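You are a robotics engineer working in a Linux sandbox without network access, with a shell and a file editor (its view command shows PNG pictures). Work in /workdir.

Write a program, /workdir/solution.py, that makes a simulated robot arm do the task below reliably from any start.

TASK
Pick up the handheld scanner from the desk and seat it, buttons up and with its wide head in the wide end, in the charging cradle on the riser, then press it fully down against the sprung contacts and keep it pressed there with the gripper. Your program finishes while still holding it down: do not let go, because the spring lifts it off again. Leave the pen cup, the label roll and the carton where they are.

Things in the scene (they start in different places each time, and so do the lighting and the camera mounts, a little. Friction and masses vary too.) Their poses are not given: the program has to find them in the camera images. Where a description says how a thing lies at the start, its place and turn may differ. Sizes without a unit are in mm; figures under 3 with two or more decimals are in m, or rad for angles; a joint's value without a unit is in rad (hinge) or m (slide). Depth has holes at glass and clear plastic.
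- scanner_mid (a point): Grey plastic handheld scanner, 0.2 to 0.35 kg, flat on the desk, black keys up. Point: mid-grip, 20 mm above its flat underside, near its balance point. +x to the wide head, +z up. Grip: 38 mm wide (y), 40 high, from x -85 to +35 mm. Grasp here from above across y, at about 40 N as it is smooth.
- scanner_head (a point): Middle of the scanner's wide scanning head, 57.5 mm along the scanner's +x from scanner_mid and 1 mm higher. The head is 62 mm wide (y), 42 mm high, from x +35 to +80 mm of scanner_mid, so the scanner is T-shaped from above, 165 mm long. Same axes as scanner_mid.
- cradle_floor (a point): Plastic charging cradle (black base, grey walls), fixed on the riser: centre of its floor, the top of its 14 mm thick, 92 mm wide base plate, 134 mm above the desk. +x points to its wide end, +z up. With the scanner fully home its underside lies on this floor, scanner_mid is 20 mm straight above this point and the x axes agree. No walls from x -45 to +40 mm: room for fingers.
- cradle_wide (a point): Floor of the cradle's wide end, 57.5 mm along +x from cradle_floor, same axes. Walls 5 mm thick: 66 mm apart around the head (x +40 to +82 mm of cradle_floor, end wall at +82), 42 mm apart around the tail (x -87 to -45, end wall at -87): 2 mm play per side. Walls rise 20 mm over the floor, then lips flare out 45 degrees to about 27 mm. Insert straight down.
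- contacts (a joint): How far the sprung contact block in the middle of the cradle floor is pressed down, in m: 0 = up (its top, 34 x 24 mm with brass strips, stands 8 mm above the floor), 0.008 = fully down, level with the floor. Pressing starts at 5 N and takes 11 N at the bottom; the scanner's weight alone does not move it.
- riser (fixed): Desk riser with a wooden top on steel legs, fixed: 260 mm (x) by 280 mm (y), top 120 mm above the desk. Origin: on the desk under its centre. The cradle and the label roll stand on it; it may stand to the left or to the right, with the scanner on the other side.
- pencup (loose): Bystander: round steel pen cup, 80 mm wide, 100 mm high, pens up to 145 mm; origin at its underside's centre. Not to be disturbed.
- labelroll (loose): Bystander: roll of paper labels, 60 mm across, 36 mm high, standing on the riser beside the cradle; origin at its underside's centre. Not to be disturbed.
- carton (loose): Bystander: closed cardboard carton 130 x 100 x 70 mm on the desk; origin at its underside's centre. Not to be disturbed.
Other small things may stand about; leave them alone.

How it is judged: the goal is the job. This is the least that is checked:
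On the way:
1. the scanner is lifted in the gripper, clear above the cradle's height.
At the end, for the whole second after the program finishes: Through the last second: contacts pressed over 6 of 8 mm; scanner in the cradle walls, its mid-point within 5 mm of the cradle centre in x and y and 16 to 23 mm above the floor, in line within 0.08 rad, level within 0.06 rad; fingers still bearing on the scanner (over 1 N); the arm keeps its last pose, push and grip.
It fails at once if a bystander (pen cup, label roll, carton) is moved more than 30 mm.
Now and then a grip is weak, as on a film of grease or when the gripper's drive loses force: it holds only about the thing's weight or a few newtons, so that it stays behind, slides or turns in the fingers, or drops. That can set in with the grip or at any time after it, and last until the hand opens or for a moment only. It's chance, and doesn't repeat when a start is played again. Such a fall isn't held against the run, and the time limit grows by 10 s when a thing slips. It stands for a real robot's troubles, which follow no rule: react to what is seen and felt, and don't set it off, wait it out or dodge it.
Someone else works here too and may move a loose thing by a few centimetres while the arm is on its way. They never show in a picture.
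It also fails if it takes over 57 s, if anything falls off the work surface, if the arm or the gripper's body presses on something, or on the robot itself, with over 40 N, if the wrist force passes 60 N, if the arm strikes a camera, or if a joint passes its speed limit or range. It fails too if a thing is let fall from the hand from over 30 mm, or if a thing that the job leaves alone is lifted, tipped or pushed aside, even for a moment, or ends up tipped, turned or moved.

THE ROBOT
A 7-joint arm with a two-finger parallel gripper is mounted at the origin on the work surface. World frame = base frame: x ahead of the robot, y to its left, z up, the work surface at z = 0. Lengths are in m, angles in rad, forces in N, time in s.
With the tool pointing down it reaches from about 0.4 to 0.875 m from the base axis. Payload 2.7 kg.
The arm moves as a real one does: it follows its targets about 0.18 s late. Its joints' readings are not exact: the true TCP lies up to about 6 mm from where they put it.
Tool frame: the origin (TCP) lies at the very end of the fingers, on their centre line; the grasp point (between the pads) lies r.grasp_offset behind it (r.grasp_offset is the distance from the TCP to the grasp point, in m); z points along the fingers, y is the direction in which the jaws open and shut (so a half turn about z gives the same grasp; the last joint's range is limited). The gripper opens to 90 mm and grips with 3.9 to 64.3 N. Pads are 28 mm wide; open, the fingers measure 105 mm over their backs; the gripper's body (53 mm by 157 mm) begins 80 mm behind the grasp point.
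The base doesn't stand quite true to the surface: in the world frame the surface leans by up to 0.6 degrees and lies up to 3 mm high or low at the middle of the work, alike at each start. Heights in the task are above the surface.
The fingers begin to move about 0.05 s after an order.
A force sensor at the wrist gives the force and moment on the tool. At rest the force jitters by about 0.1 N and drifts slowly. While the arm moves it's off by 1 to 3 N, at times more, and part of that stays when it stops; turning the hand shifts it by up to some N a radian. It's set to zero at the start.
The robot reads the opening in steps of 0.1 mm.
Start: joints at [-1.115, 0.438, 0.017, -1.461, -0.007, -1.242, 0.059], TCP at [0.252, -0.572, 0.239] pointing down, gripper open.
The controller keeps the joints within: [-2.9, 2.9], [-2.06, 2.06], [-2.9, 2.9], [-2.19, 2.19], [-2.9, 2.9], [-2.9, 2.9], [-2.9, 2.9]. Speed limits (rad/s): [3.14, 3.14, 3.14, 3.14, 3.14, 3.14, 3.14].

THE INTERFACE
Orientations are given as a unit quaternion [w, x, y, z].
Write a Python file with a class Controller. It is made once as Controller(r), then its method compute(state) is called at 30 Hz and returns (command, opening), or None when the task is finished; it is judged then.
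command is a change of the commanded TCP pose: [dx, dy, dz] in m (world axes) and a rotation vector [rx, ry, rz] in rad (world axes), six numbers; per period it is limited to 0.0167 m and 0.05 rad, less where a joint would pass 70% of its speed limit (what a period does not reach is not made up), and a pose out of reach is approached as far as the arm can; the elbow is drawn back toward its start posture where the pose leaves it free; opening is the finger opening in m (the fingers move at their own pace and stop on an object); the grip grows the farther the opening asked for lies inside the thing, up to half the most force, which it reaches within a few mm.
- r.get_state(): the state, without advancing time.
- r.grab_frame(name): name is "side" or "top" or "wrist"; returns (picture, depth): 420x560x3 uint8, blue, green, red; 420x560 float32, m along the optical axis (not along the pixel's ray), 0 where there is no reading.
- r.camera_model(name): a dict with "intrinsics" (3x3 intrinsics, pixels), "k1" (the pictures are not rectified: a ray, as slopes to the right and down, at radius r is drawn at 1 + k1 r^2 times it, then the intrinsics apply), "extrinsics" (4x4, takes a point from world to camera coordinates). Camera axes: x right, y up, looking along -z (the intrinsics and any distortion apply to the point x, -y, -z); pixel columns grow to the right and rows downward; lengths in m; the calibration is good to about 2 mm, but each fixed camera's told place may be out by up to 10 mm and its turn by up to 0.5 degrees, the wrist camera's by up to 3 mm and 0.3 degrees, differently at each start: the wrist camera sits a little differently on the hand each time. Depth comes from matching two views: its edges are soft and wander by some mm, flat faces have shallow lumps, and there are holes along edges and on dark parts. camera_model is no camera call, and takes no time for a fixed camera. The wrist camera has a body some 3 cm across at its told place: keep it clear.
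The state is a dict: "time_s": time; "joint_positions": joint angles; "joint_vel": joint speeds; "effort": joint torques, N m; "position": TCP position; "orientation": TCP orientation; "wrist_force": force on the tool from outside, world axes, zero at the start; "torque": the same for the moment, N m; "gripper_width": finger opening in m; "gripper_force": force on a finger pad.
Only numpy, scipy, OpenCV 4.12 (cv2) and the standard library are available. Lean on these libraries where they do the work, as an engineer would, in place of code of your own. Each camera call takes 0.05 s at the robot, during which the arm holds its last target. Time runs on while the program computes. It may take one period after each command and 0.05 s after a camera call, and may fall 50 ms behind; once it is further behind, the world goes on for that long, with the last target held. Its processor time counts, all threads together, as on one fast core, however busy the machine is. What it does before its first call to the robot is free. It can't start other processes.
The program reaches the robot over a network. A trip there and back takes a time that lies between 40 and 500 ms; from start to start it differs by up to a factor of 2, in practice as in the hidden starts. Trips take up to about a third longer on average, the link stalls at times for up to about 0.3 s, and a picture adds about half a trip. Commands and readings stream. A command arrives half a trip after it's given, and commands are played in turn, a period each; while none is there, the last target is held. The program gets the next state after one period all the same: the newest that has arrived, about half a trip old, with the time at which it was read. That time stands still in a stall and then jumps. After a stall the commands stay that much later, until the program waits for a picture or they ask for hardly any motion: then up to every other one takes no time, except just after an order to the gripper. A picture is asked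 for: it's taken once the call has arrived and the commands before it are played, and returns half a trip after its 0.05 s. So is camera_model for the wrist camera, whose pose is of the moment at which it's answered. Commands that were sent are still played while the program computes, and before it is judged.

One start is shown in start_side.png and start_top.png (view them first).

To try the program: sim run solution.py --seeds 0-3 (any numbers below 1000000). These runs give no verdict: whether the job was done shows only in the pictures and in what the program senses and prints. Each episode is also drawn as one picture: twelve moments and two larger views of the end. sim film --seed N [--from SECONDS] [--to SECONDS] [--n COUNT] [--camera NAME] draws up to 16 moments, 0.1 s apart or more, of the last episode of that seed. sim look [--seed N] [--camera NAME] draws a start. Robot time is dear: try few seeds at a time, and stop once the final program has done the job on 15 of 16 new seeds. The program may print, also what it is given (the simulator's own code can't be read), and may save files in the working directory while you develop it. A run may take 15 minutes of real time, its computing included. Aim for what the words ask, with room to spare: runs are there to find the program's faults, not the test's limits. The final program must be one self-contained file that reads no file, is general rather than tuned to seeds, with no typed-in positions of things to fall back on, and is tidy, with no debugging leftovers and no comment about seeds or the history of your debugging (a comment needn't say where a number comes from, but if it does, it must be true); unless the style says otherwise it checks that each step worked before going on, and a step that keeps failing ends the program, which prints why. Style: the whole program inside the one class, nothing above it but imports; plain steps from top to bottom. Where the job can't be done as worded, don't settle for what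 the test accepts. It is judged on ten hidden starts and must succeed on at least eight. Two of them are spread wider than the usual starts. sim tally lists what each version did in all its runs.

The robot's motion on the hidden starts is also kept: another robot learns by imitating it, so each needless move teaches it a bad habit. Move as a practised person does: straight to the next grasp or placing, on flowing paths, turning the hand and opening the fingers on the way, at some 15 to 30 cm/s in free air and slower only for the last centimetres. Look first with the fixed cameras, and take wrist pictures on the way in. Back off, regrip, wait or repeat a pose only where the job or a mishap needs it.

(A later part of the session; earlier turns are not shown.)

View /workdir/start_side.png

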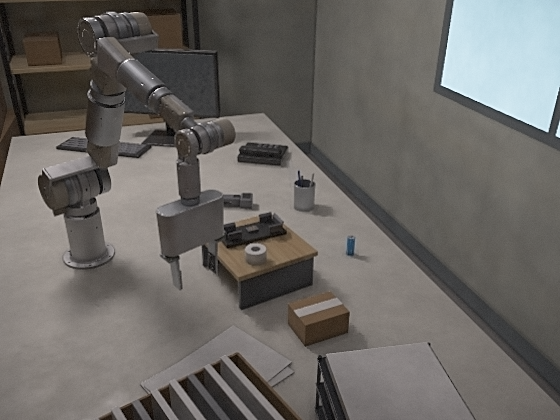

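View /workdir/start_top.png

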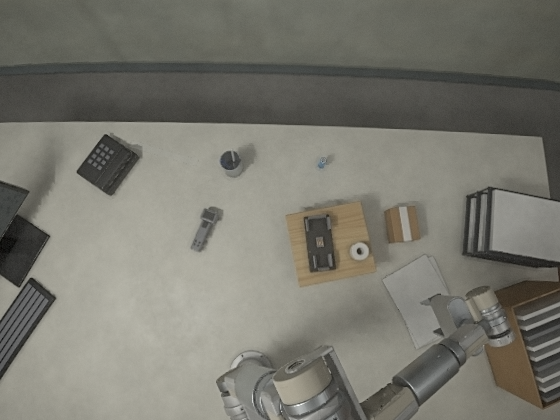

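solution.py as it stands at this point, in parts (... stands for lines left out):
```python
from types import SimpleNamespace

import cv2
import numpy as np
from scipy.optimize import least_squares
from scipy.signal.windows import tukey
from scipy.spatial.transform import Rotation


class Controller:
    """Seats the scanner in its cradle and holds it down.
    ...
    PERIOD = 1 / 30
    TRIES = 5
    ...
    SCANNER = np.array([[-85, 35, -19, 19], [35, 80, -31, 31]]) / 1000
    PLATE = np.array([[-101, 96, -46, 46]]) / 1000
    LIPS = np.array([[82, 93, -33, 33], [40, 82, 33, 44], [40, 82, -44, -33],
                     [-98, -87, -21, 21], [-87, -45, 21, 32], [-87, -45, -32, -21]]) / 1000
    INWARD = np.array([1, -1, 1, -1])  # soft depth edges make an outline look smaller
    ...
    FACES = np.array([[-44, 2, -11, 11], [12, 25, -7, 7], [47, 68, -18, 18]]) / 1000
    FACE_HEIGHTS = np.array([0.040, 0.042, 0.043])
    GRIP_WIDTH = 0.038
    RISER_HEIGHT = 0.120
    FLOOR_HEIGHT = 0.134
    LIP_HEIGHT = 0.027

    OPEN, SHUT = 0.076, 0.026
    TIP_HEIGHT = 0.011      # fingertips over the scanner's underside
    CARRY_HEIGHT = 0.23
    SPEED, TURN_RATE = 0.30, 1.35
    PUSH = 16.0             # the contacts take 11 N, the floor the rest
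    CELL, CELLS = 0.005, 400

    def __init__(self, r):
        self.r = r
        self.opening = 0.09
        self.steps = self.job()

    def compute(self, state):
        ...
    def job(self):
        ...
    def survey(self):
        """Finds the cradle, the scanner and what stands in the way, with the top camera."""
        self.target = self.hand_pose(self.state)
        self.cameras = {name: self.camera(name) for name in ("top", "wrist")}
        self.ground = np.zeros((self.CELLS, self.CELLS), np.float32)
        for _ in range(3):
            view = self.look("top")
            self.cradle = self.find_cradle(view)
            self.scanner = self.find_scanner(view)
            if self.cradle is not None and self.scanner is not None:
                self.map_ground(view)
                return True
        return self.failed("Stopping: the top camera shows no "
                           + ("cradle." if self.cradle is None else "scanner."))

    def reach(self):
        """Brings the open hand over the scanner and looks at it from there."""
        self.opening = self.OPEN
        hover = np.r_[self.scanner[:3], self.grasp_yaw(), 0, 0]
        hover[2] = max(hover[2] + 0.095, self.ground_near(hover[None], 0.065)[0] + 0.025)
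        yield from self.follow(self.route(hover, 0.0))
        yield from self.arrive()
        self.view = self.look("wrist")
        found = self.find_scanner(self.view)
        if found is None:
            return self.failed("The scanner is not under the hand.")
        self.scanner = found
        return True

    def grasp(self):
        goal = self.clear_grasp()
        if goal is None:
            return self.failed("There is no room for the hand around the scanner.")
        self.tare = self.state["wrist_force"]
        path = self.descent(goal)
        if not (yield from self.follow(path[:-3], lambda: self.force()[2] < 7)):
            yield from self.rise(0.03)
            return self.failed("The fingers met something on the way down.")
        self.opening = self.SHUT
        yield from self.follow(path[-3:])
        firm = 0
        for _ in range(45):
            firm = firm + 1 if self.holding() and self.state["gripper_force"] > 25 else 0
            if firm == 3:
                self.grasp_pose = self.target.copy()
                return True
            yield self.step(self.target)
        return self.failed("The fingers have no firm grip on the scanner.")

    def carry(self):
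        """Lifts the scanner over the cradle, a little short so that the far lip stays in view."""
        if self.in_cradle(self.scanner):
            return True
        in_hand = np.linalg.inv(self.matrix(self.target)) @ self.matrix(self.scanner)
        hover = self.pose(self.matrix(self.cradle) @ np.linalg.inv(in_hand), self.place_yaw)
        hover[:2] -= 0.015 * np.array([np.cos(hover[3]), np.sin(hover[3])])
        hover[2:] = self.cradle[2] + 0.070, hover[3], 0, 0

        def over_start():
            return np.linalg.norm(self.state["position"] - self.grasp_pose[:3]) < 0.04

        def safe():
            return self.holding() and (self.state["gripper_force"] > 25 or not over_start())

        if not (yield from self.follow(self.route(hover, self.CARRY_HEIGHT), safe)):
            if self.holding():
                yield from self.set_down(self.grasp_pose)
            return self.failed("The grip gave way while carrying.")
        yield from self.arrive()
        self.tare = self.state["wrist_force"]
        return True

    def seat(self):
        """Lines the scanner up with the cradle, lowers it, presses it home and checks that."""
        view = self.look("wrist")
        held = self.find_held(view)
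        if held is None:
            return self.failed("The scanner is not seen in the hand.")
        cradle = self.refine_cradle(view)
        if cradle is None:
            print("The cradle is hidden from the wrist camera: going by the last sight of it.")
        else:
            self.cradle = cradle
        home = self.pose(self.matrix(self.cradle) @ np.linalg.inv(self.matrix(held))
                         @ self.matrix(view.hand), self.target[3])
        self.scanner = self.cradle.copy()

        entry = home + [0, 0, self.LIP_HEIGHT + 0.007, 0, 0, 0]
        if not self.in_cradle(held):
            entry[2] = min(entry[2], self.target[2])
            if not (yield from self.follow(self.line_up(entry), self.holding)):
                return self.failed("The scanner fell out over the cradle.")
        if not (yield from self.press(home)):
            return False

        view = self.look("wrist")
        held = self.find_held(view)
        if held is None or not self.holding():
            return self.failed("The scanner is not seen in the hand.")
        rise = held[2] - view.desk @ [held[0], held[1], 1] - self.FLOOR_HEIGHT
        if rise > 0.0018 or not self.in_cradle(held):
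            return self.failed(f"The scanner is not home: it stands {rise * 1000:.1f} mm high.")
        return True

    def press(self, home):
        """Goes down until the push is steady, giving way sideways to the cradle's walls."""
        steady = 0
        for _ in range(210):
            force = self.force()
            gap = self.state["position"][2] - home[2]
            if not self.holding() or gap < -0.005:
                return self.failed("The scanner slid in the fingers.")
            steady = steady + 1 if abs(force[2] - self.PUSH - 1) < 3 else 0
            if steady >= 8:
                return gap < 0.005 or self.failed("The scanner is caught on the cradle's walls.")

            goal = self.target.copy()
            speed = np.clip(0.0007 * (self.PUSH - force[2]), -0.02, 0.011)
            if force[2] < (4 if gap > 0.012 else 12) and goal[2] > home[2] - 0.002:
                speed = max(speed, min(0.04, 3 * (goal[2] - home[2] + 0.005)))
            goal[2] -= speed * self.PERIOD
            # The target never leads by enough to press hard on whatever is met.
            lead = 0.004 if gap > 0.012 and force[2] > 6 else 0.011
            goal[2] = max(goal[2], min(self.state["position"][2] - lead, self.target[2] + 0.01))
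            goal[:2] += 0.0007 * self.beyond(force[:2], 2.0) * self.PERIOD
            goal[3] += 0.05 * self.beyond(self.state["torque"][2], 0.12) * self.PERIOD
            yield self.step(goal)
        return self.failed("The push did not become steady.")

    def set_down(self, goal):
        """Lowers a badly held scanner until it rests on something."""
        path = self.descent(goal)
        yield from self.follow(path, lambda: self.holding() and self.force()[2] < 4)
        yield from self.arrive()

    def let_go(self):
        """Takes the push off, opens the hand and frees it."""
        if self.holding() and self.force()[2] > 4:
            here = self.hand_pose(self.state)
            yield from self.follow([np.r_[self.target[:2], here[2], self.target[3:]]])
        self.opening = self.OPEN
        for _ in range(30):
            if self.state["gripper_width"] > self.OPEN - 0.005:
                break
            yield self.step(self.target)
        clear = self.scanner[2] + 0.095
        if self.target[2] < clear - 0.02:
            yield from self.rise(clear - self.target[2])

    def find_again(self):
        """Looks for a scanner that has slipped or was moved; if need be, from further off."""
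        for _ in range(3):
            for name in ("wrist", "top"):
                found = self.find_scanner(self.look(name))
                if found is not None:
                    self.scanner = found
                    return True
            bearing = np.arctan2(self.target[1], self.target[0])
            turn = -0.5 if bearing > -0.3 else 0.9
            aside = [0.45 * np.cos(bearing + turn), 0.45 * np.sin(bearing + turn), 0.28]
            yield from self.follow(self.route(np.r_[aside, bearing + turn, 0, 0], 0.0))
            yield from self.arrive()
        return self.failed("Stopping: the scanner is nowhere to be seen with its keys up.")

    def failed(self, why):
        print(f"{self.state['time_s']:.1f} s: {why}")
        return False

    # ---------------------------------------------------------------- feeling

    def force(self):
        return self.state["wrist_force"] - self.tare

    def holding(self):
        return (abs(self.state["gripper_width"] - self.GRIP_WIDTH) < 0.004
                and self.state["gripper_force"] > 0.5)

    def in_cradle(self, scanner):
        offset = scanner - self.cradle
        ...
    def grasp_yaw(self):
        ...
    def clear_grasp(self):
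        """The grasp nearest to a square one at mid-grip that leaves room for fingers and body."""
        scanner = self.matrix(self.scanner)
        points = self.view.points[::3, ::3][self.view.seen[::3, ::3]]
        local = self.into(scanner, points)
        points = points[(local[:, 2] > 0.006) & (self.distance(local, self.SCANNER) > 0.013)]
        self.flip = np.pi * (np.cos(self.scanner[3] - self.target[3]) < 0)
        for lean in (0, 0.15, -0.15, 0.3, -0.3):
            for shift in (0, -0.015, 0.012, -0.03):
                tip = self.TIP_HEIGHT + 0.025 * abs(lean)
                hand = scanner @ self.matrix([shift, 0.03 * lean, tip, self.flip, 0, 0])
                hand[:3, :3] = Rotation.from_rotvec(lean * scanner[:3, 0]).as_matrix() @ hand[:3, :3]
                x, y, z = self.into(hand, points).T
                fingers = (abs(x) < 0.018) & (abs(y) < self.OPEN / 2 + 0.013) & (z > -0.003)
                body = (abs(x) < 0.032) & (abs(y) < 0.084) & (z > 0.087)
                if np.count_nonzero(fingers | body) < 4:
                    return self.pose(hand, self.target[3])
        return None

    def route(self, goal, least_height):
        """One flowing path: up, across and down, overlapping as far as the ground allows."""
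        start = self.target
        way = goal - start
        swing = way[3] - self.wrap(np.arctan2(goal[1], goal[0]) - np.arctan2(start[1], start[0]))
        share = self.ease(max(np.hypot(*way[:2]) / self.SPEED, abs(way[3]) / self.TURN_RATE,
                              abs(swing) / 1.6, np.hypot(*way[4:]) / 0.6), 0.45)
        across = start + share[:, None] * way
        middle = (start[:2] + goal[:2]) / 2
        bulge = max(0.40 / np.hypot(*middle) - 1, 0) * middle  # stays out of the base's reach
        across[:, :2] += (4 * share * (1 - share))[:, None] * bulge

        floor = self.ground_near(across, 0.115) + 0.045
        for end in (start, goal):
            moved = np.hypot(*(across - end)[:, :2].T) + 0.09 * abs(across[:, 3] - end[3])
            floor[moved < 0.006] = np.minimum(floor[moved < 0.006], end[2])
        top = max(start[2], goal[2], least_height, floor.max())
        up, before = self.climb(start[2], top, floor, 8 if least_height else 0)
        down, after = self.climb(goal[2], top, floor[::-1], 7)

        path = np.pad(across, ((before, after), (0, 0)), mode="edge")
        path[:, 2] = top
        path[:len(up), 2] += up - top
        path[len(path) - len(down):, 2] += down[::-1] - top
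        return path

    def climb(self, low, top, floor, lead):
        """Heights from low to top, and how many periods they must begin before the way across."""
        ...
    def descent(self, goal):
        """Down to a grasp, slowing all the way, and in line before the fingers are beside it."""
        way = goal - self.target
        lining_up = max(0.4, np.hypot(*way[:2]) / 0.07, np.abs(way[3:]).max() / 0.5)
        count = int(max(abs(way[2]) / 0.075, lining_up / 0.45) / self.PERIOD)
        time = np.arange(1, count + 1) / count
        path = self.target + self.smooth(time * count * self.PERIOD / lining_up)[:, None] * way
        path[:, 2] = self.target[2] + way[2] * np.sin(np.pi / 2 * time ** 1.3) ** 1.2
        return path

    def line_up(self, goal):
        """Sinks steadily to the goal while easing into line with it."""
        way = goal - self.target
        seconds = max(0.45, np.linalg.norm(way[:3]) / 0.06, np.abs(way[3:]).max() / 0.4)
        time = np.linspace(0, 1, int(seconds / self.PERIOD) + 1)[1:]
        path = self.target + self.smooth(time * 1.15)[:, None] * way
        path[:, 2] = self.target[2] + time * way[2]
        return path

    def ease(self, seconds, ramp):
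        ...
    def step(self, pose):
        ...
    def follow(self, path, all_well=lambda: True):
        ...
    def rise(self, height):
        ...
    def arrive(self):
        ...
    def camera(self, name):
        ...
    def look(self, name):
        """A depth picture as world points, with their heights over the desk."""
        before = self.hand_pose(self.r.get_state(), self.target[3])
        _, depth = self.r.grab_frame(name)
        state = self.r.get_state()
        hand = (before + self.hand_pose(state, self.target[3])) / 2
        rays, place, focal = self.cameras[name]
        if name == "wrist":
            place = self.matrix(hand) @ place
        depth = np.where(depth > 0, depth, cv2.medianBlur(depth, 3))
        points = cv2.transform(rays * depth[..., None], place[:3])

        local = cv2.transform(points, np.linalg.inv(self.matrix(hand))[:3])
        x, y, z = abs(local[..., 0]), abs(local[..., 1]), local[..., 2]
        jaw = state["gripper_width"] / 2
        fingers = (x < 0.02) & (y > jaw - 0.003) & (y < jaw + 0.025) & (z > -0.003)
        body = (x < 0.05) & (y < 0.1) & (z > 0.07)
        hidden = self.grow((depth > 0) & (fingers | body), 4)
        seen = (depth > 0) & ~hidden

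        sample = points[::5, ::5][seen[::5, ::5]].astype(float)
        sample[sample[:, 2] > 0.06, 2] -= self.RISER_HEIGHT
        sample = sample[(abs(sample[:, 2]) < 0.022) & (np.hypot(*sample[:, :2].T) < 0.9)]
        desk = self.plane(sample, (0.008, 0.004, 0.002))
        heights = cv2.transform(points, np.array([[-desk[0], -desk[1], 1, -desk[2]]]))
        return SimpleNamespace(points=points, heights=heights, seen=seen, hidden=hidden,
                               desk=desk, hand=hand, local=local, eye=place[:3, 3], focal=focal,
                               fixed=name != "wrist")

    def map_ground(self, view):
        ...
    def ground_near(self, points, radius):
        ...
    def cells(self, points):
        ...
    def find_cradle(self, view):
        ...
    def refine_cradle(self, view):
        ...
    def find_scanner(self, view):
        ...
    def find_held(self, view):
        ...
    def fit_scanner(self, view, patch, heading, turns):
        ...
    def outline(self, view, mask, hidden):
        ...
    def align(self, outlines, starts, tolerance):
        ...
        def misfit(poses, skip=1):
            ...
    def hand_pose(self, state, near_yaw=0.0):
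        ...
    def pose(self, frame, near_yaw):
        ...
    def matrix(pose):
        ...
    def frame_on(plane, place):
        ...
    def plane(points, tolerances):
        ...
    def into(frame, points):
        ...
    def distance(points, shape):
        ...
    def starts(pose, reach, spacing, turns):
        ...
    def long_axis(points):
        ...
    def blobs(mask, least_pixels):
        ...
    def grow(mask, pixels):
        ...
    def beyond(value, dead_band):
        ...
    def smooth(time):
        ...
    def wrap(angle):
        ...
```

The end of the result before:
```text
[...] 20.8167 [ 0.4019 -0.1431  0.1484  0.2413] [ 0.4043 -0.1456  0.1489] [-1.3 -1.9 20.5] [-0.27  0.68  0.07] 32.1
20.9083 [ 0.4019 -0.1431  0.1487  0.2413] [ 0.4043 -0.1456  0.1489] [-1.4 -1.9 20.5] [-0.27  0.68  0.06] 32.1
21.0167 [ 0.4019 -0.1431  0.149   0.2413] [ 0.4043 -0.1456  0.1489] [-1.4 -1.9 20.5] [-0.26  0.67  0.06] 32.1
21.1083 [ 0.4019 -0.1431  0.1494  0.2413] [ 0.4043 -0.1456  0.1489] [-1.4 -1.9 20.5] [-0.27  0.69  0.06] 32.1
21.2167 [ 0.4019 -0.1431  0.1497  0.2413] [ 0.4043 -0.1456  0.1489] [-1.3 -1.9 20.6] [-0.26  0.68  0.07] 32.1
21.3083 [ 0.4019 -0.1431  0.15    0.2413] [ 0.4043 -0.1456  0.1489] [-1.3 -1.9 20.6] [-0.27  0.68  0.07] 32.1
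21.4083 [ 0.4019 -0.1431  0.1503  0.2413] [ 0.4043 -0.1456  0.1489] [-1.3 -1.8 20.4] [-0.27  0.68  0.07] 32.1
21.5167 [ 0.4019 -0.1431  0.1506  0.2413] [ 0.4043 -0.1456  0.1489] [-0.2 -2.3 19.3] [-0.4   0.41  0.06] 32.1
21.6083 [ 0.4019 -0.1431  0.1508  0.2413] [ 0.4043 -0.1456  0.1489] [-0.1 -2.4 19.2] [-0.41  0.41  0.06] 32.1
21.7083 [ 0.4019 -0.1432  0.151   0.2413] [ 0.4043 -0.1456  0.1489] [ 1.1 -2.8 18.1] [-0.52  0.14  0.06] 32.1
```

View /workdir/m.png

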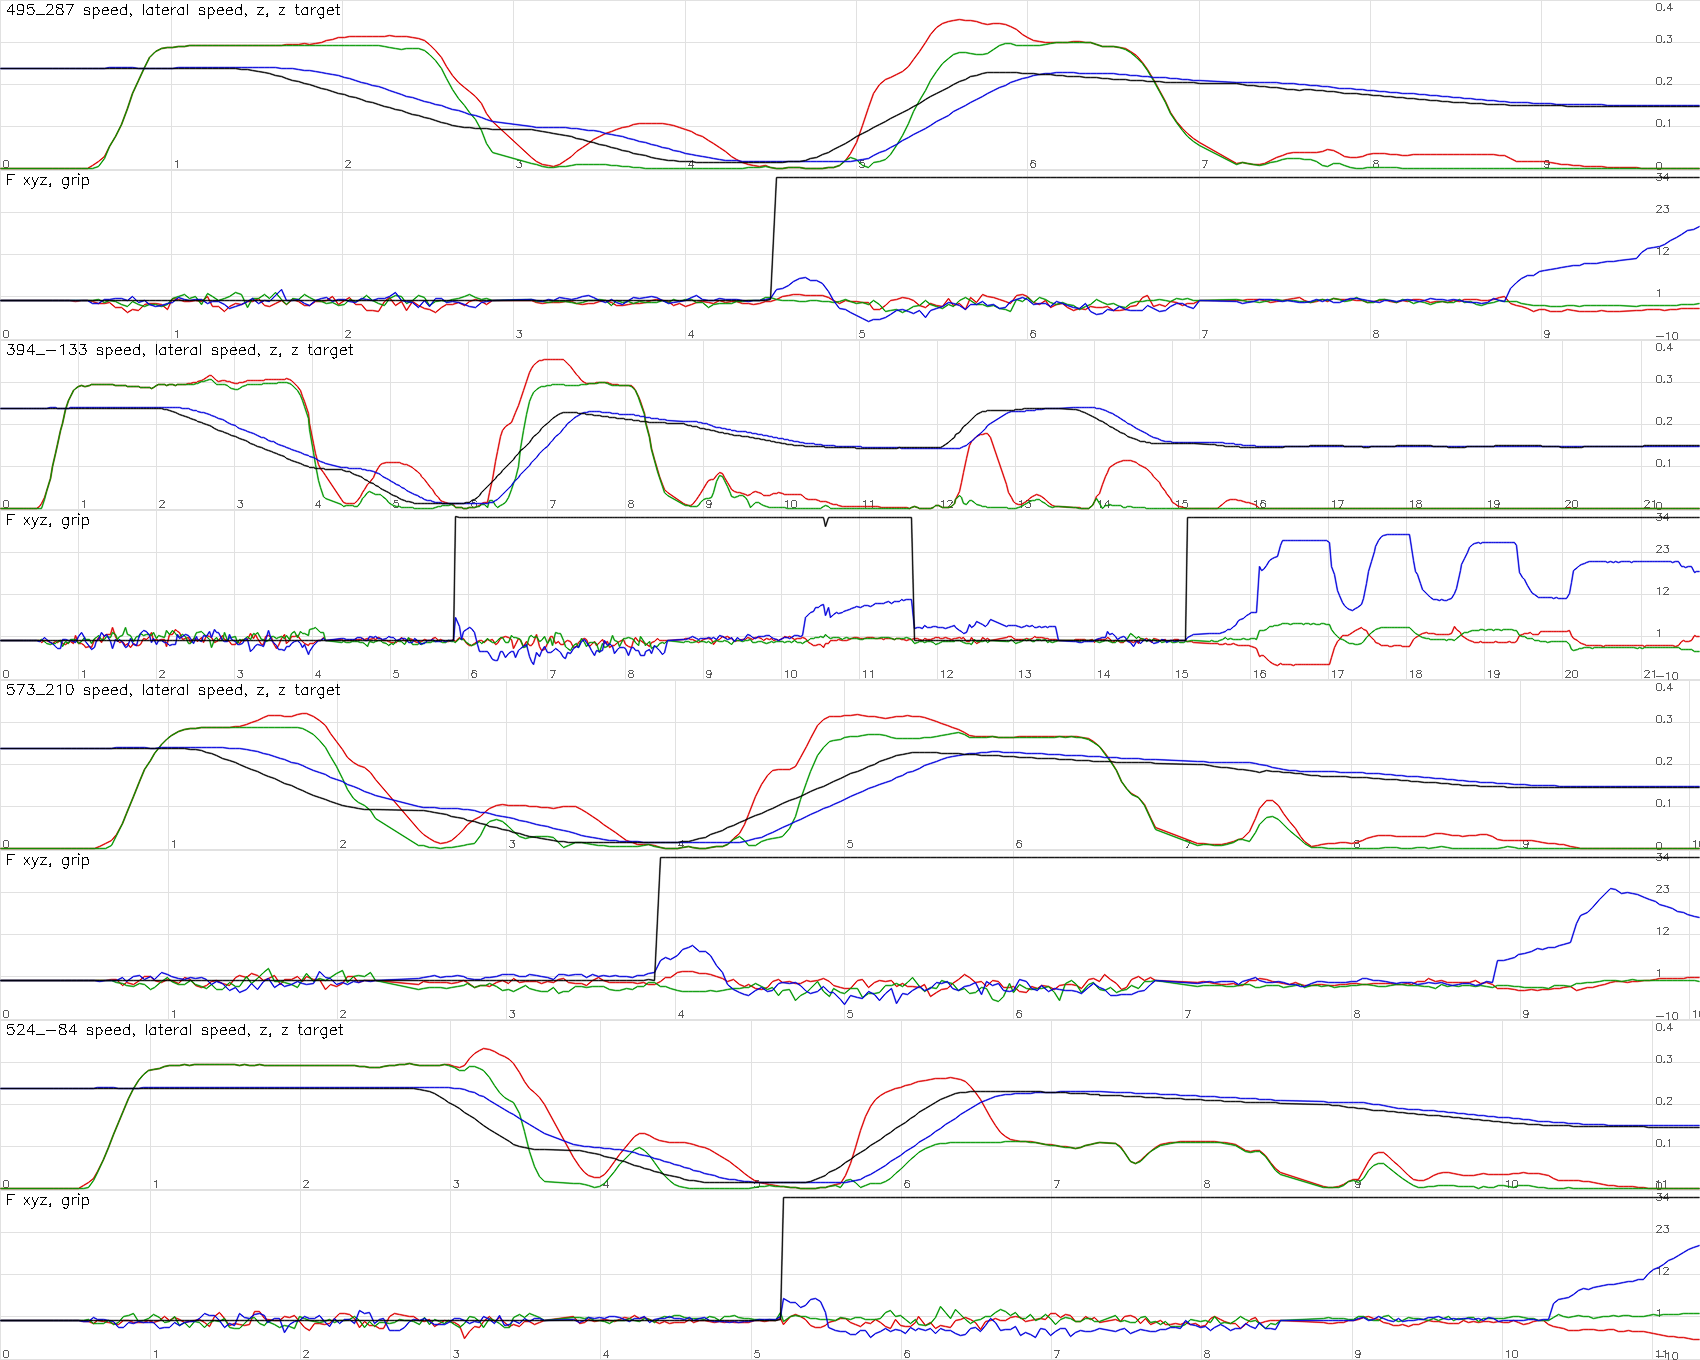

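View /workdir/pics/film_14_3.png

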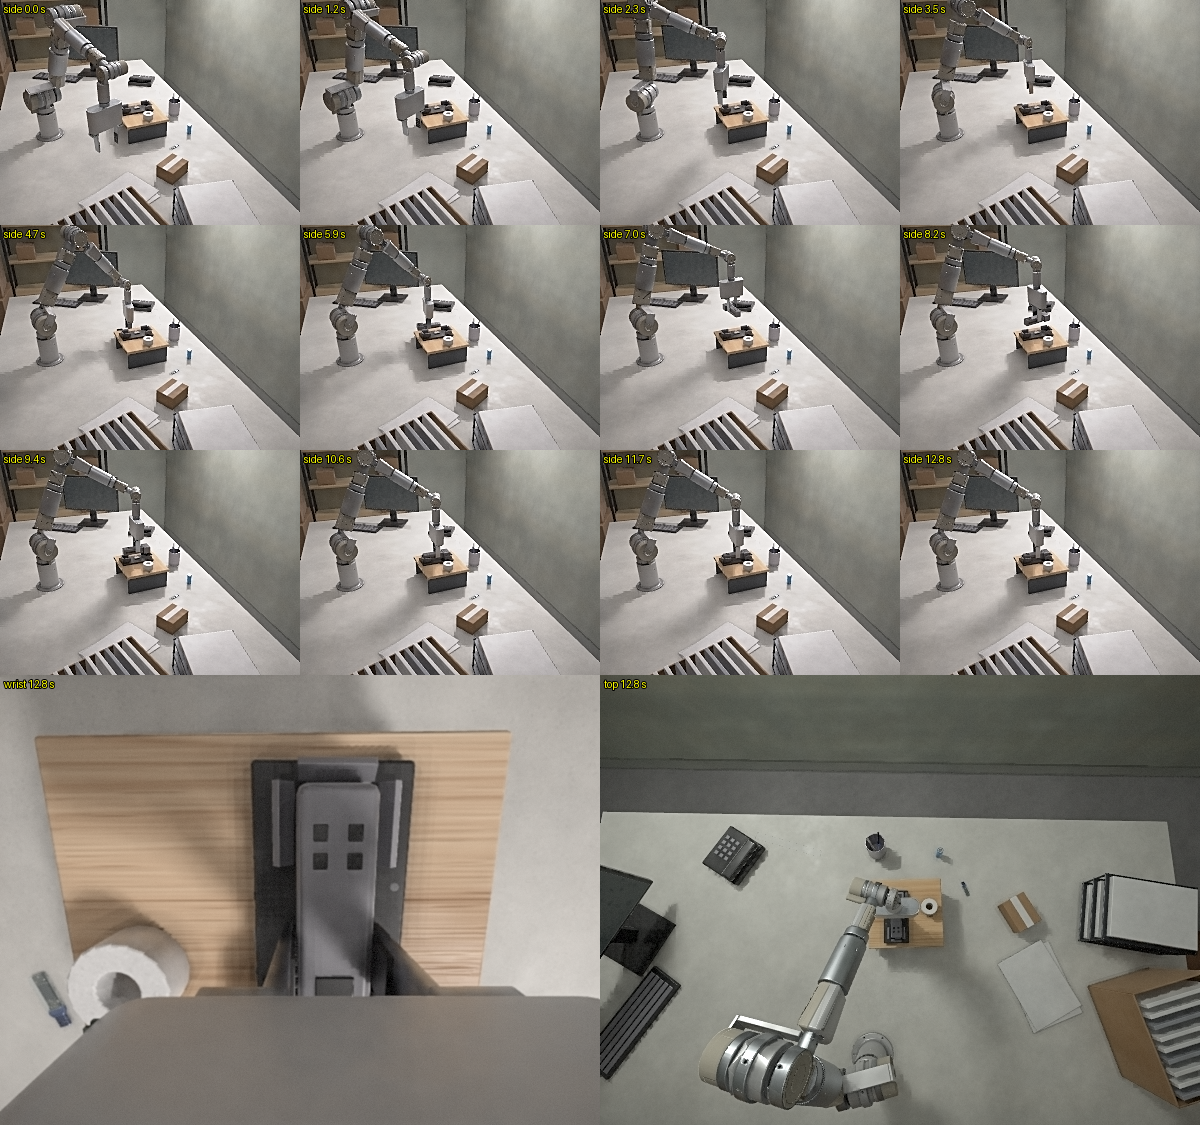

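```bash
cd /workdir; python3 - <<'E'
s=open('solution.py').read()
def rep(a,b,n=1):
    global s
    assert s.count(a)==n,(a,s.count(a));s=s.replace(a,b)
def between(a,b,new):
    global s
    i=s.index(a);j=s.index(b,i);s=s[:i]+new+s[j:]
between("    def reach(self):","    def grasp(self):",'''    def reach(self):
        """Brings the open hand over the scanner and looks at it from there."""
        self.opening = self.OPEN
        offset = self.scanner - self.target
        if (not self.view.fixed and np.hypot(*offset[:2]) < 0.012 and offset[2] > -0.12
                and abs(self.wrap(offset[3] - self.flip)) < 0.15):
            return True  # after a slip the hand may be there already, with a fresh picture
        if offset[2] > -0.065:
            yield from self.rise(offset[2] + 0.075)
        hover = np.r_[self.scanner[:3], self.grasp_yaw(), 0, 0]
        hover[2] = max(hover[2] + 0.095, self.ground_near(hover[None], 0.065)[0] + 0.025)
        yield from self.follow(self.route(hover))
        yield from self.arrive()
        return self.spot("wrist") or self.failed("The scanner is not under the hand.")

''')
rep('''            view = self.look("top")
            self.cradle = self.find_cradle(view)
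            self.scanner = self.find_scanner(view)
            if self.cradle is not None and self.scanner is not None:
                self.map_ground(view)
''','''            found = self.spot("top")
            self.cradle = self.find_cradle(self.view)
            if found and self.cradle is not None:
                self.map_ground(self.view)
''')
rep('''        return self.failed("Stopping: the top camera shows no "
                           + ("cradle." if self.cradle is None else "scanner."))
''','''        return self.failed(f"Stopping: the top camera shows no {'cradle' if found else 'scanner'}.")
''')
rep("        self.opening = 0.09\n","        self.opening = self.OPEN\n        self.tare = np.zeros(3)\n        self.flip = 0.0  # the scanner's yaw in the hand: none or a half turn\n")
rep("        self.opening = self.OPEN\n        offset","        offset")
between("    def carry(self):","    def failed(self",'''    def carry(self):
        """Lifts the scanner and takes it over the cradle."""
        if self.in_cradle(self.scanner):
            return True

        def over_start():
            return np.linalg.norm(self.state["position"] - self.grasp_pose[:3]) < 0.04

        def safe():
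            return self.holding() and (self.state["gripper_force"] > 25 or not over_start())

        path = self.route(self.over_cradle(self.scanner, self.target), self.CARRY_HEIGHT)
        if not (yield from self.follow(path, safe)):
            if self.holding():
                yield from self.set_down()
            return self.failed("The grip gave way while carrying.")
        yield from self.arrive()
        self.tare = self.state["wrist_force"]
        return True

    def seat(self):
        """Lines the scanner up with the cradle, presses it home and checks that it is."""
        for retry in (False, True):
            view = self.look("wrist")
            held = self.find_held(view)
            if held is None:
                if self.holding() and not self.in_cradle(self.scanner):
                    yield from self.follow(self.route(self.grasp_pose + [0, 0, 0.08, 0, 0, 0]))
                    yield from self.set_down()
                return self.failed("The scanner does not lie properly in the hand.")
            cradle = self.refine_cradle(view)
            if cradle is None:
                print("The wrist camera can't make out the cradle: going by the last sight of it.")
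            else:
                self.cradle = cradle
            home = self.hand_for(self.cradle, held, view.hand)
            if not self.in_cradle(held):
                entry = home + [0, 0, self.LIP_HEIGHT + 0.007, 0, 0, 0]
                if not (yield from self.follow(self.line_up(entry), self.holding)):
                    return self.failed("The scanner fell out over the cradle.")
            if not (yield from self.press(home)):
                return False
            if self.state["position"][2] < home[2] + 0.005:
                return (yield from self.confirm())
            self.failed("The scanner is caught on the cradle's walls.")
            if not retry:
                yield from self.follow(self.route(self.over_cradle(held, view.hand), self.target[2]))
                yield from self.arrive()
        return False

    def press(self, home):
        """Goes down until the push is reached and stays, giving way sideways to the walls."""
        lowest = self.cradle[2] + 0.004
        steady = 0
        for _ in range(240):
            force, height = self.force(), self.state["position"][2]
            if not self.holding() or height < lowest:
                return self.failed("The scanner slid in the fingers.")
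            steady = steady + 1 if force[2] > self.PUSH else 0
            if steady == 8:
                return True

            goal = self.target.copy()
            early = height > home[2] + 0.012 and force[2] > 5
            if force[2] < self.PUSH:
                speed = np.clip(3.5 * (goal[2] - home[2] + 0.003), 0.007, 0.04)
                goal[2] -= (0.007 if early or force[2] > 11 else speed) * self.PERIOD
            # The target never leads by enough to press hard on whatever is met.
            lead = 0.006 if early else 0.012
            goal[2] = max(goal[2], min(height - lead, self.target[2] + 0.01))
            if height > home[2] + 0.008:
                goal[:2] += 0.0007 * self.beyond(force[:2], 2.5) * self.PERIOD
                goal[3] += 0.05 * self.beyond(self.state["torque"][2], 0.12) * self.PERIOD
            yield self.step(goal)
        return self.failed("The push was not reached.")

    def confirm(self):
        """Checks by eye that the scanner lies on the floor, and by feel that it is still held there."""
        view = self.look("wrist")
        held = self.find_held(view)
        yield self.step(self.target)
        if held is None or not self.holding() or self.force()[2] < 11:
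            return self.failed("The grip gave way while pressing.")
        rise = held[2] - view.desk @ [held[0], held[1], 1] - self.FLOOR_HEIGHT
        if rise > 0.0015 or not self.in_cradle(held):
            return self.failed(f"The scanner is not home: it stands {rise * 1000:.1f} mm high.")
        return True

    def set_down(self):
        """Lowers a badly held scanner where it was picked up, until it rests."""
        path = self.descent(self.grasp_pose)
        yield from self.follow(path, lambda: self.holding() and self.force()[2] < 4)
        yield from self.arrive()

    def let_go(self):
        """Opens the hand, which also gives a scanner that fell the time to come to rest."""
        self.opening = self.OPEN
        if self.force()[2] > 4:
            yield self.step(self.target + [0, 0, 0.005, 0, 0, 0])
        for _ in range(30):
            if self.state["gripper_width"] > self.OPEN - 0.005:
                break
            yield self.step(self.target)

    def find_again(self):
        """Looks for a scanner that has slipped or was moved; if need be, from further off."""
        for _ in range(3):
            if self.spot("wrist") or self.spot("top"):
                return True
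            bearing = np.arctan2(self.target[1], self.target[0])
            bearing += -0.5 if bearing > -0.3 else 0.9
            yield from self.rise(max(0.2 - self.target[2], 0.02))
            aside = [0.45 * np.cos(bearing), 0.45 * np.sin(bearing), 0.28, bearing, 0, 0]
            yield from self.follow(self.route(np.array(aside)))
            yield from self.arrive()
        return self.failed("Stopping: the scanner is nowhere to be seen with its keys up.")

    def spot(self, camera):
        self.view = self.look(camera)
        found = self.find_scanner(self.view)
        if found is not None:
            self.scanner = found
        return found is not None

''')
rep('''    def route(self, goal, least_height):''','''    def hand_for(self, goal, scanner, hand):
        """Where the hand must go to take the scanner that it holds to the goal."""
        frame = self.matrix(goal) @ np.linalg.inv(self.matrix(scanner)) @ self.matrix(hand)
        return self.pose(frame, self.place_yaw)

    def over_cradle(self, scanner, hand):
        """Above the cradle and a little short of it, so that the far lip stays in view."""
        pose = self.hand_for(self.cradle, scanner, hand)
        pose[:3] += [-0.015 * np.cos(pose[3]), -0.015 * np.sin(pose[3]), 0.058]
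        return pose

    def route(self, goal, least_height=0.0):''')
rep("(0, -0.015, 0.012, -0.03)","(0, -0.012, 0.012, -0.024)")
rep("self.ground_near(across, 0.115)","self.ground_near(across, 0.13)")
rep('''down[::-1] - top
        return path
''','''down[::-1] - top
        strides = np.linalg.norm(np.diff(path[:, :3], axis=0, prepend=[start[:3]]), axis=1)
        clock = np.cumsum(np.maximum(strides / (self.SPEED * self.PERIOD), 1))
        return make_interp_spline(clock, path, k=1)(np.linspace(clock[0], clock[-1], int(clock[-1]) + 1))
''')
rep("from scipy.optimize","from scipy.interpolate import make_interp_spline\nfrom scipy.optimize")
rep("hand = (before + self.hand_pose(state, self.target[3])) / 2","hand = 0.3 * before + 0.7 * self.hand_pose(state, self.target[3])  # exposed late in the call")
rep("PUSH = 16.0  ","PUSH = 14.0  ")
rep("SPEED, TURN_RATE = 0.30,","SPEED, TURN_RATE = 0.29,")
rep("seconds = max(0.45, np","seconds = max(0.55, np")
rep("lining_up / 0.45)","lining_up / (0.45 if way[2] < -0.04 else 0.8))")
open('solution.py','w').write(s)
E
cat solution.py wrap.txt > dbg.py; sim run dbg.py --seeds 4-11 | grep -v drawn
```

```text
seed 4: ran (12.7 s, 0.12 s of it while the program computed)
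  peaks (forces smoothed over 0.04 s; joint_speed as a share of its limit): {'wrist_N': 21.46, 'joint_speed': 0.14}
  printed:
    top [ 0.4994 -0.2895 -0.0019  5.7633  0.0406 -0.0749] [0.5335 0.3606 0.134  6.043  0.     0.    ]
     scanner False [ 0.5126 -0.2915 -0.0014  5.7732 -0.0025 -0.0008] desk -0.0013
     held (array([ 0.0003, -0.0022, -0.011 , -0.    , -0.    , -0.0017]), 'rise 0.0618') F [0. 0. 0.]
     cradle [ 0.5354  0.3604  0.1335  6.0172 -0.0007  0.0062]
     press True err [ 0.0003 -0.0003 -0.0021  0.     -0.0035  0.001 ] maxF [ 4.9  1.1 20.5] tq [-0.48  1.29 -0.04]
     held (array([ 0.0003, -0.0017, -0.0109, -0.    ,  0.0043, -0.0008]), 'rise 0.0001') F [-5.0297 -0.6755 21.0501]
    The scanner is home and held down.
    534_361 reach/follow@0.0 grasp/follow@2.5 grasp@3.8 carry/follow@4.3 carry/arrive@7.6 seat/follow@7.8 seat/press/press@8.7 seat/confirm@11.0 @11.3
    fits [1.0, 0.88, 1.0, 0.99, 0.98, 1.0]
seed 5: ran (12.01 s, 0.06 s of it while the program computed)
  peaks (forces smoothed over 0.04 s; joint_speed as a share of its limit): {'wrist_N': 21.29, 'joint_speed': 0.14}
  printed:
    top [ 0.6508  0.1108 -0.0016  0.346  -0.018   0.0758] [ 0.3982 -0.1789  0.134   6.1494  0.      0.    ]
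     scanner False [ 0.6571  0.1109  0.0011  0.3635 -0.0026 -0.0013] desk 0.0009
     held (array([ 0.0009, -0.0032, -0.0147,  0.    ,  0.0007, -0.0003]), 'rise 0.0581') F [0. 0. 0.]
     cradle [ 0.4018 -0.182   0.1335  6.1406 -0.0031 -0.0066]
     press True err [ 0.0006 -0.0007  0.0008  0.0002 -0.003  -0.0002] maxF [ 4.8  3.6 21.3] tq [0.94 1.32 0.02]
     held (array([ 0.0009, -0.0023, -0.0147,  0.    ,  0.005 ,  0.003 ]), 'rise 0.0006') F [-4.9675  3.6567 21.5941]
    The scanner is home and held down.
    398_-179 reach/follow@0.0 grasp/follow@3.7 grasp@5.0 carry/follow@5.5 seat/follow@8.1 seat/press/press@8.8 seat/confirm@10.4 @10.6
    fits [1.0, 1.0, 0.4, 1.0, 0.98, 0.99, 0.99]
seed 6: ran (10.66 s, 0.12 s of it while the program computed)
  peaks (forces smoothed over 0.04 s; joint_speed as a share of its limit): {'wrist_N': 25.86, 'joint_speed': 0.27}
  printed:
    top [ 0.4884 -0.2128  0.0001  0.1917 -0.0303 -0.0084] [0.482  0.1942 0.134  6.1337 0.     0.    ]
     scanner False [ 0.4954 -0.2128  0.0008  0.1906 -0.0005  0.0005] desk 0.0006
     held (array([ 0.0014, -0.0032, -0.0093,  0.    , -0.0024, -0.0034]), 'rise 0.0610') F [0. 0. 0.]
     cradle [ 0.4877  0.1987  0.1353  6.1103 -0.0019  0.0011]
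     press True err [ 0.0006 -0.0003  0.0006  0.0001 -0.0043  0.001 ] maxF [ 4.7  1.9 24.9] tq [ 0.02  1.05 -0.07]
     held (array([ 0.0015, -0.0031, -0.0093, -0.    ,  0.001 , -0.0036]), 'rise 0.0002') F [-4.401  -0.9867 25.603 ]
    The scanner is home and held down.
    482_194 reach/follow@0.0 grasp/follow@2.5 grasp@3.8 carry/follow@4.2 seat/follow@6.7 seat/press/press@7.4 seat/confirm@9.1 @9.3
    fits [1.0, 0.93, 1.0, 0.99, 0.9, 0.99]
seed 7: ran (12.62 s, 0.12 s of it while the program computed)
  peaks (forces smoothed over 0.04 s; joint_speed as a share of its limit): {'wrist_N': 42.71, 'joint_speed': 0.15}
  printed:
    top [ 0.5771  0.2335  0.0014 -5.8488 -0.0157 -0.0234] [ 0.4604 -0.2611  0.134   6.0855  0.      0.    ]
     scanner False [ 0.5807  0.2398 -0.0014  0.4811  0.0018 -0.0044] desk -0.0016
     held (array([ 0.0011, -0.0013, -0.0104, -0.    , -0.0005,  0.0052]), 'rise 0.0609') F [0. 0. 0.]
     cradle [ 0.4658 -0.2582  0.1352  6.0703 -0.0006 -0.0074]
     press True err [ 0.0004 -0.0007  0.0009  0.0002 -0.0017 -0.0001] maxF [ 7.2  6.2 31.4] tq [1.82 1.53 0.03]
     held (array([ 0.0016, -0.0008, -0.0103,  0.    ,  0.0021,  0.0052]), 'rise 0.0006') F [-6.5606  5.8733 32.0531]
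    The scanner is home and held down.
    460_-261 reach/follow@0.0 grasp/follow@4.0 grasp@5.3 carry/follow@5.8 seat/follow@8.7 seat/press/press@9.4 seat/confirm@11.1 @11.3
    fits [1.0, 0.4, 0.96, 1.0, 0.99, 0.98, 1.0]
seed 8: ran (11.31 s, 0.05 s of it while the program computed)
  peaks (forces smoothed over 0.04 s; joint_speed as a share of its limit): {'wrist_N': 31.51, 'joint_speed': 0.26}; upsets: ['scanner was moved 16 mm at 2.2 s']
  printed:
    top [ 0.5943 -0.2381  0.0007  0.4702  0.0707  0.0286] [0.4496 0.1765 0.134  0.1099 0.     0.    ]
     scanner False [ 0.6051 -0.2202  0.0087  0.4575 -0.0013 -0.0049] desk 0.0087
     held (array([ 0.0036, -0.0005, -0.0188,  0.    , -0.0003, -0.0037]), 'rise 0.0560') F [0. 0. 0.]
     cradle [ 0.4495  0.1814  0.1339  0.1029 -0.0009 -0.0041]
     press True err [ 0.0004 -0.0003  0.0008  0.0002 -0.004   0.0002] maxF [ 5.2  1.1 29.3] tq [ 0.01  1.24 -0.07]
     held (array([ 0.0036, -0.0003, -0.0187,  0.    ,  0.0021, -0.0021]), 'rise 0.0002') F [-5.3114 -0.0486 30.0441]
    The scanner is home and held down.
    450_176 reach/follow@0.0 reach/arrive@2.7 grasp/follow@2.8 grasp@4.2 carry/follow@4.7 seat/follow@7.2 seat/press/press@8.0 seat/confirm@9.7 @9.9
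    fits [0.98, 0.92, 1.0, 0.99, 0.97, 1.0]
seed 9: ran (12.75 s, 0.11 s of it while the program computed)
  peaks (forces smoothed over 0.04 s; joint_speed as a share of its limit): {'wrist_N': 42.46, 'joint_speed': 0.26}; upsets: ['scanner was moved 22 mm at 3.6 s']
  printed:
    top [ 0.6118  0.1901 -0.0007  2.5218 -0.0154  0.0369] [ 0.4849 -0.2344  0.134   0.0605  0.      0.    ]
     scanner False [0.5818 0.178  0.0004 2.4888 0.0056 0.0022] desk 0.0007
     held (array([-0.0011, -0.003 , -0.0115,  3.1416, -0.0005, -0.0043]), 'rise 0.0611') F [0. 0. 0.]
     cradle [ 0.4787 -0.2331  0.1369  0.072   0.0052 -0.0087]
     press True err [ 0.0007 -0.0011 -0.0001  0.0004 -0.0032  0.0004] maxF [10.3 10.3 46.7] tq [ 1.86  1.85 -0.04]
     held (array([-0.0013, -0.0028, -0.0113,  3.1416, -0.0056, -0.0016]), 'rise -0.0003') F [-9.3408  9.0333 43.1065]
    The scanner is home and held down.
    485_-234 reach/follow@0.0 grasp/follow@4.2 grasp@5.5 carry/follow@5.9 seat/follow@8.7 seat/press/press@9.4 seat/confirm@11.2 @11.4
    fits [0.95, 0.94, 0.98, 1.0, 0.98, 1.0]
seed 10: ran (11.67 s, 0.13 s of it while the program computed)
  peaks (forces smoothed over 0.04 s; joint_speed as a share of its limit): {'wrist_N': 23.61, 'joint_speed': 0.26}
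  printed:
    top [ 0.4929 -0.1935  0.0002  4.6698 -0.0263 -0.0146] [0.5437 0.3182 0.134  6.1203 0.     0.    ]
     scanner False [ 0.5002 -0.1959 -0.0011  4.7003 -0.0077  0.0068] desk -0.0012
     held (array([-0.0018,  0.001 , -0.0111,  0.    ,  0.0022,  0.0007]), 'rise 0.0621') F [0. 0. 0.]
     cradle [ 0.5404  0.3228  0.1324  6.0834 -0.0034  0.003 ]
     press True err [ 0.0003  0.0002 -0.0004  0.0008 -0.0047  0.0022] maxF [ 1.7  1.5 22.8] tq [0.35 0.85 0.05]
     held (array([-0.0018,  0.001 , -0.0111, -0.    ,  0.0071,  0.0007]), 'rise -0.0001') F [-1.1068  1.1248 23.5991]
    The scanner is home and held down.
    544_318 reach/follow@0.0 grasp/follow@2.6 grasp@4.0 carry/follow@4.5 seat/follow@7.4 seat/press/press@8.1 seat/confirm@10.1 @10.3
    fits [0.99, 0.8, 1.0, 0.99, 0.97, 1.0]
seed 11: ran (10.58 s, 0.13 s of it while the program computed)
  peaks (forces smoothed over 0.04 s; joint_speed as a share of its limit): {'wrist_N': 22.15, 'joint_speed': 0.14}
  printed:
    top [ 0.5811 -0.2584 -0.001  -0.9013 -0.0012 -0.0942] [0.4505 0.1356 0.134  6.0443 0.     0.    ]
     scanner False [ 0.5927 -0.2559 -0.0014  5.3926 -0.0032 -0.0112] desk -0.0013
     held (array([-0.0008, -0.003 , -0.0104, -0.    ,  0.0012,  0.0035]), 'rise 0.0625') F [0. 0. 0.]
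     cradle [ 0.4608  0.1367  0.1341  6.032  -0.0029 -0.004 ]
     press True err [ 0.0019 -0.0011  0.0034  0.0004 -0.0057 -0.0001] maxF [ 2.4  1.8 16.3] tq [-0.1   0.86  0.06]
     held (array([-0.0009, -0.0034, -0.014 ,  0.0001,  0.0097, -0.0024]), 'rise 0.0002') F [-3.0828 -2.0517 20.6321]
    The scanner is home and held down.
    451_136 reach/follow@0.0 grasp/follow@2.6 grasp@3.9 carry/follow@4.4 seat/follow@7.0 seat/press/press@7.7 seat/confirm@9.0 @9.2
    fits [1.0, 0.86, 1.0, 0.99, 0.98, 1.0]
8 run
```

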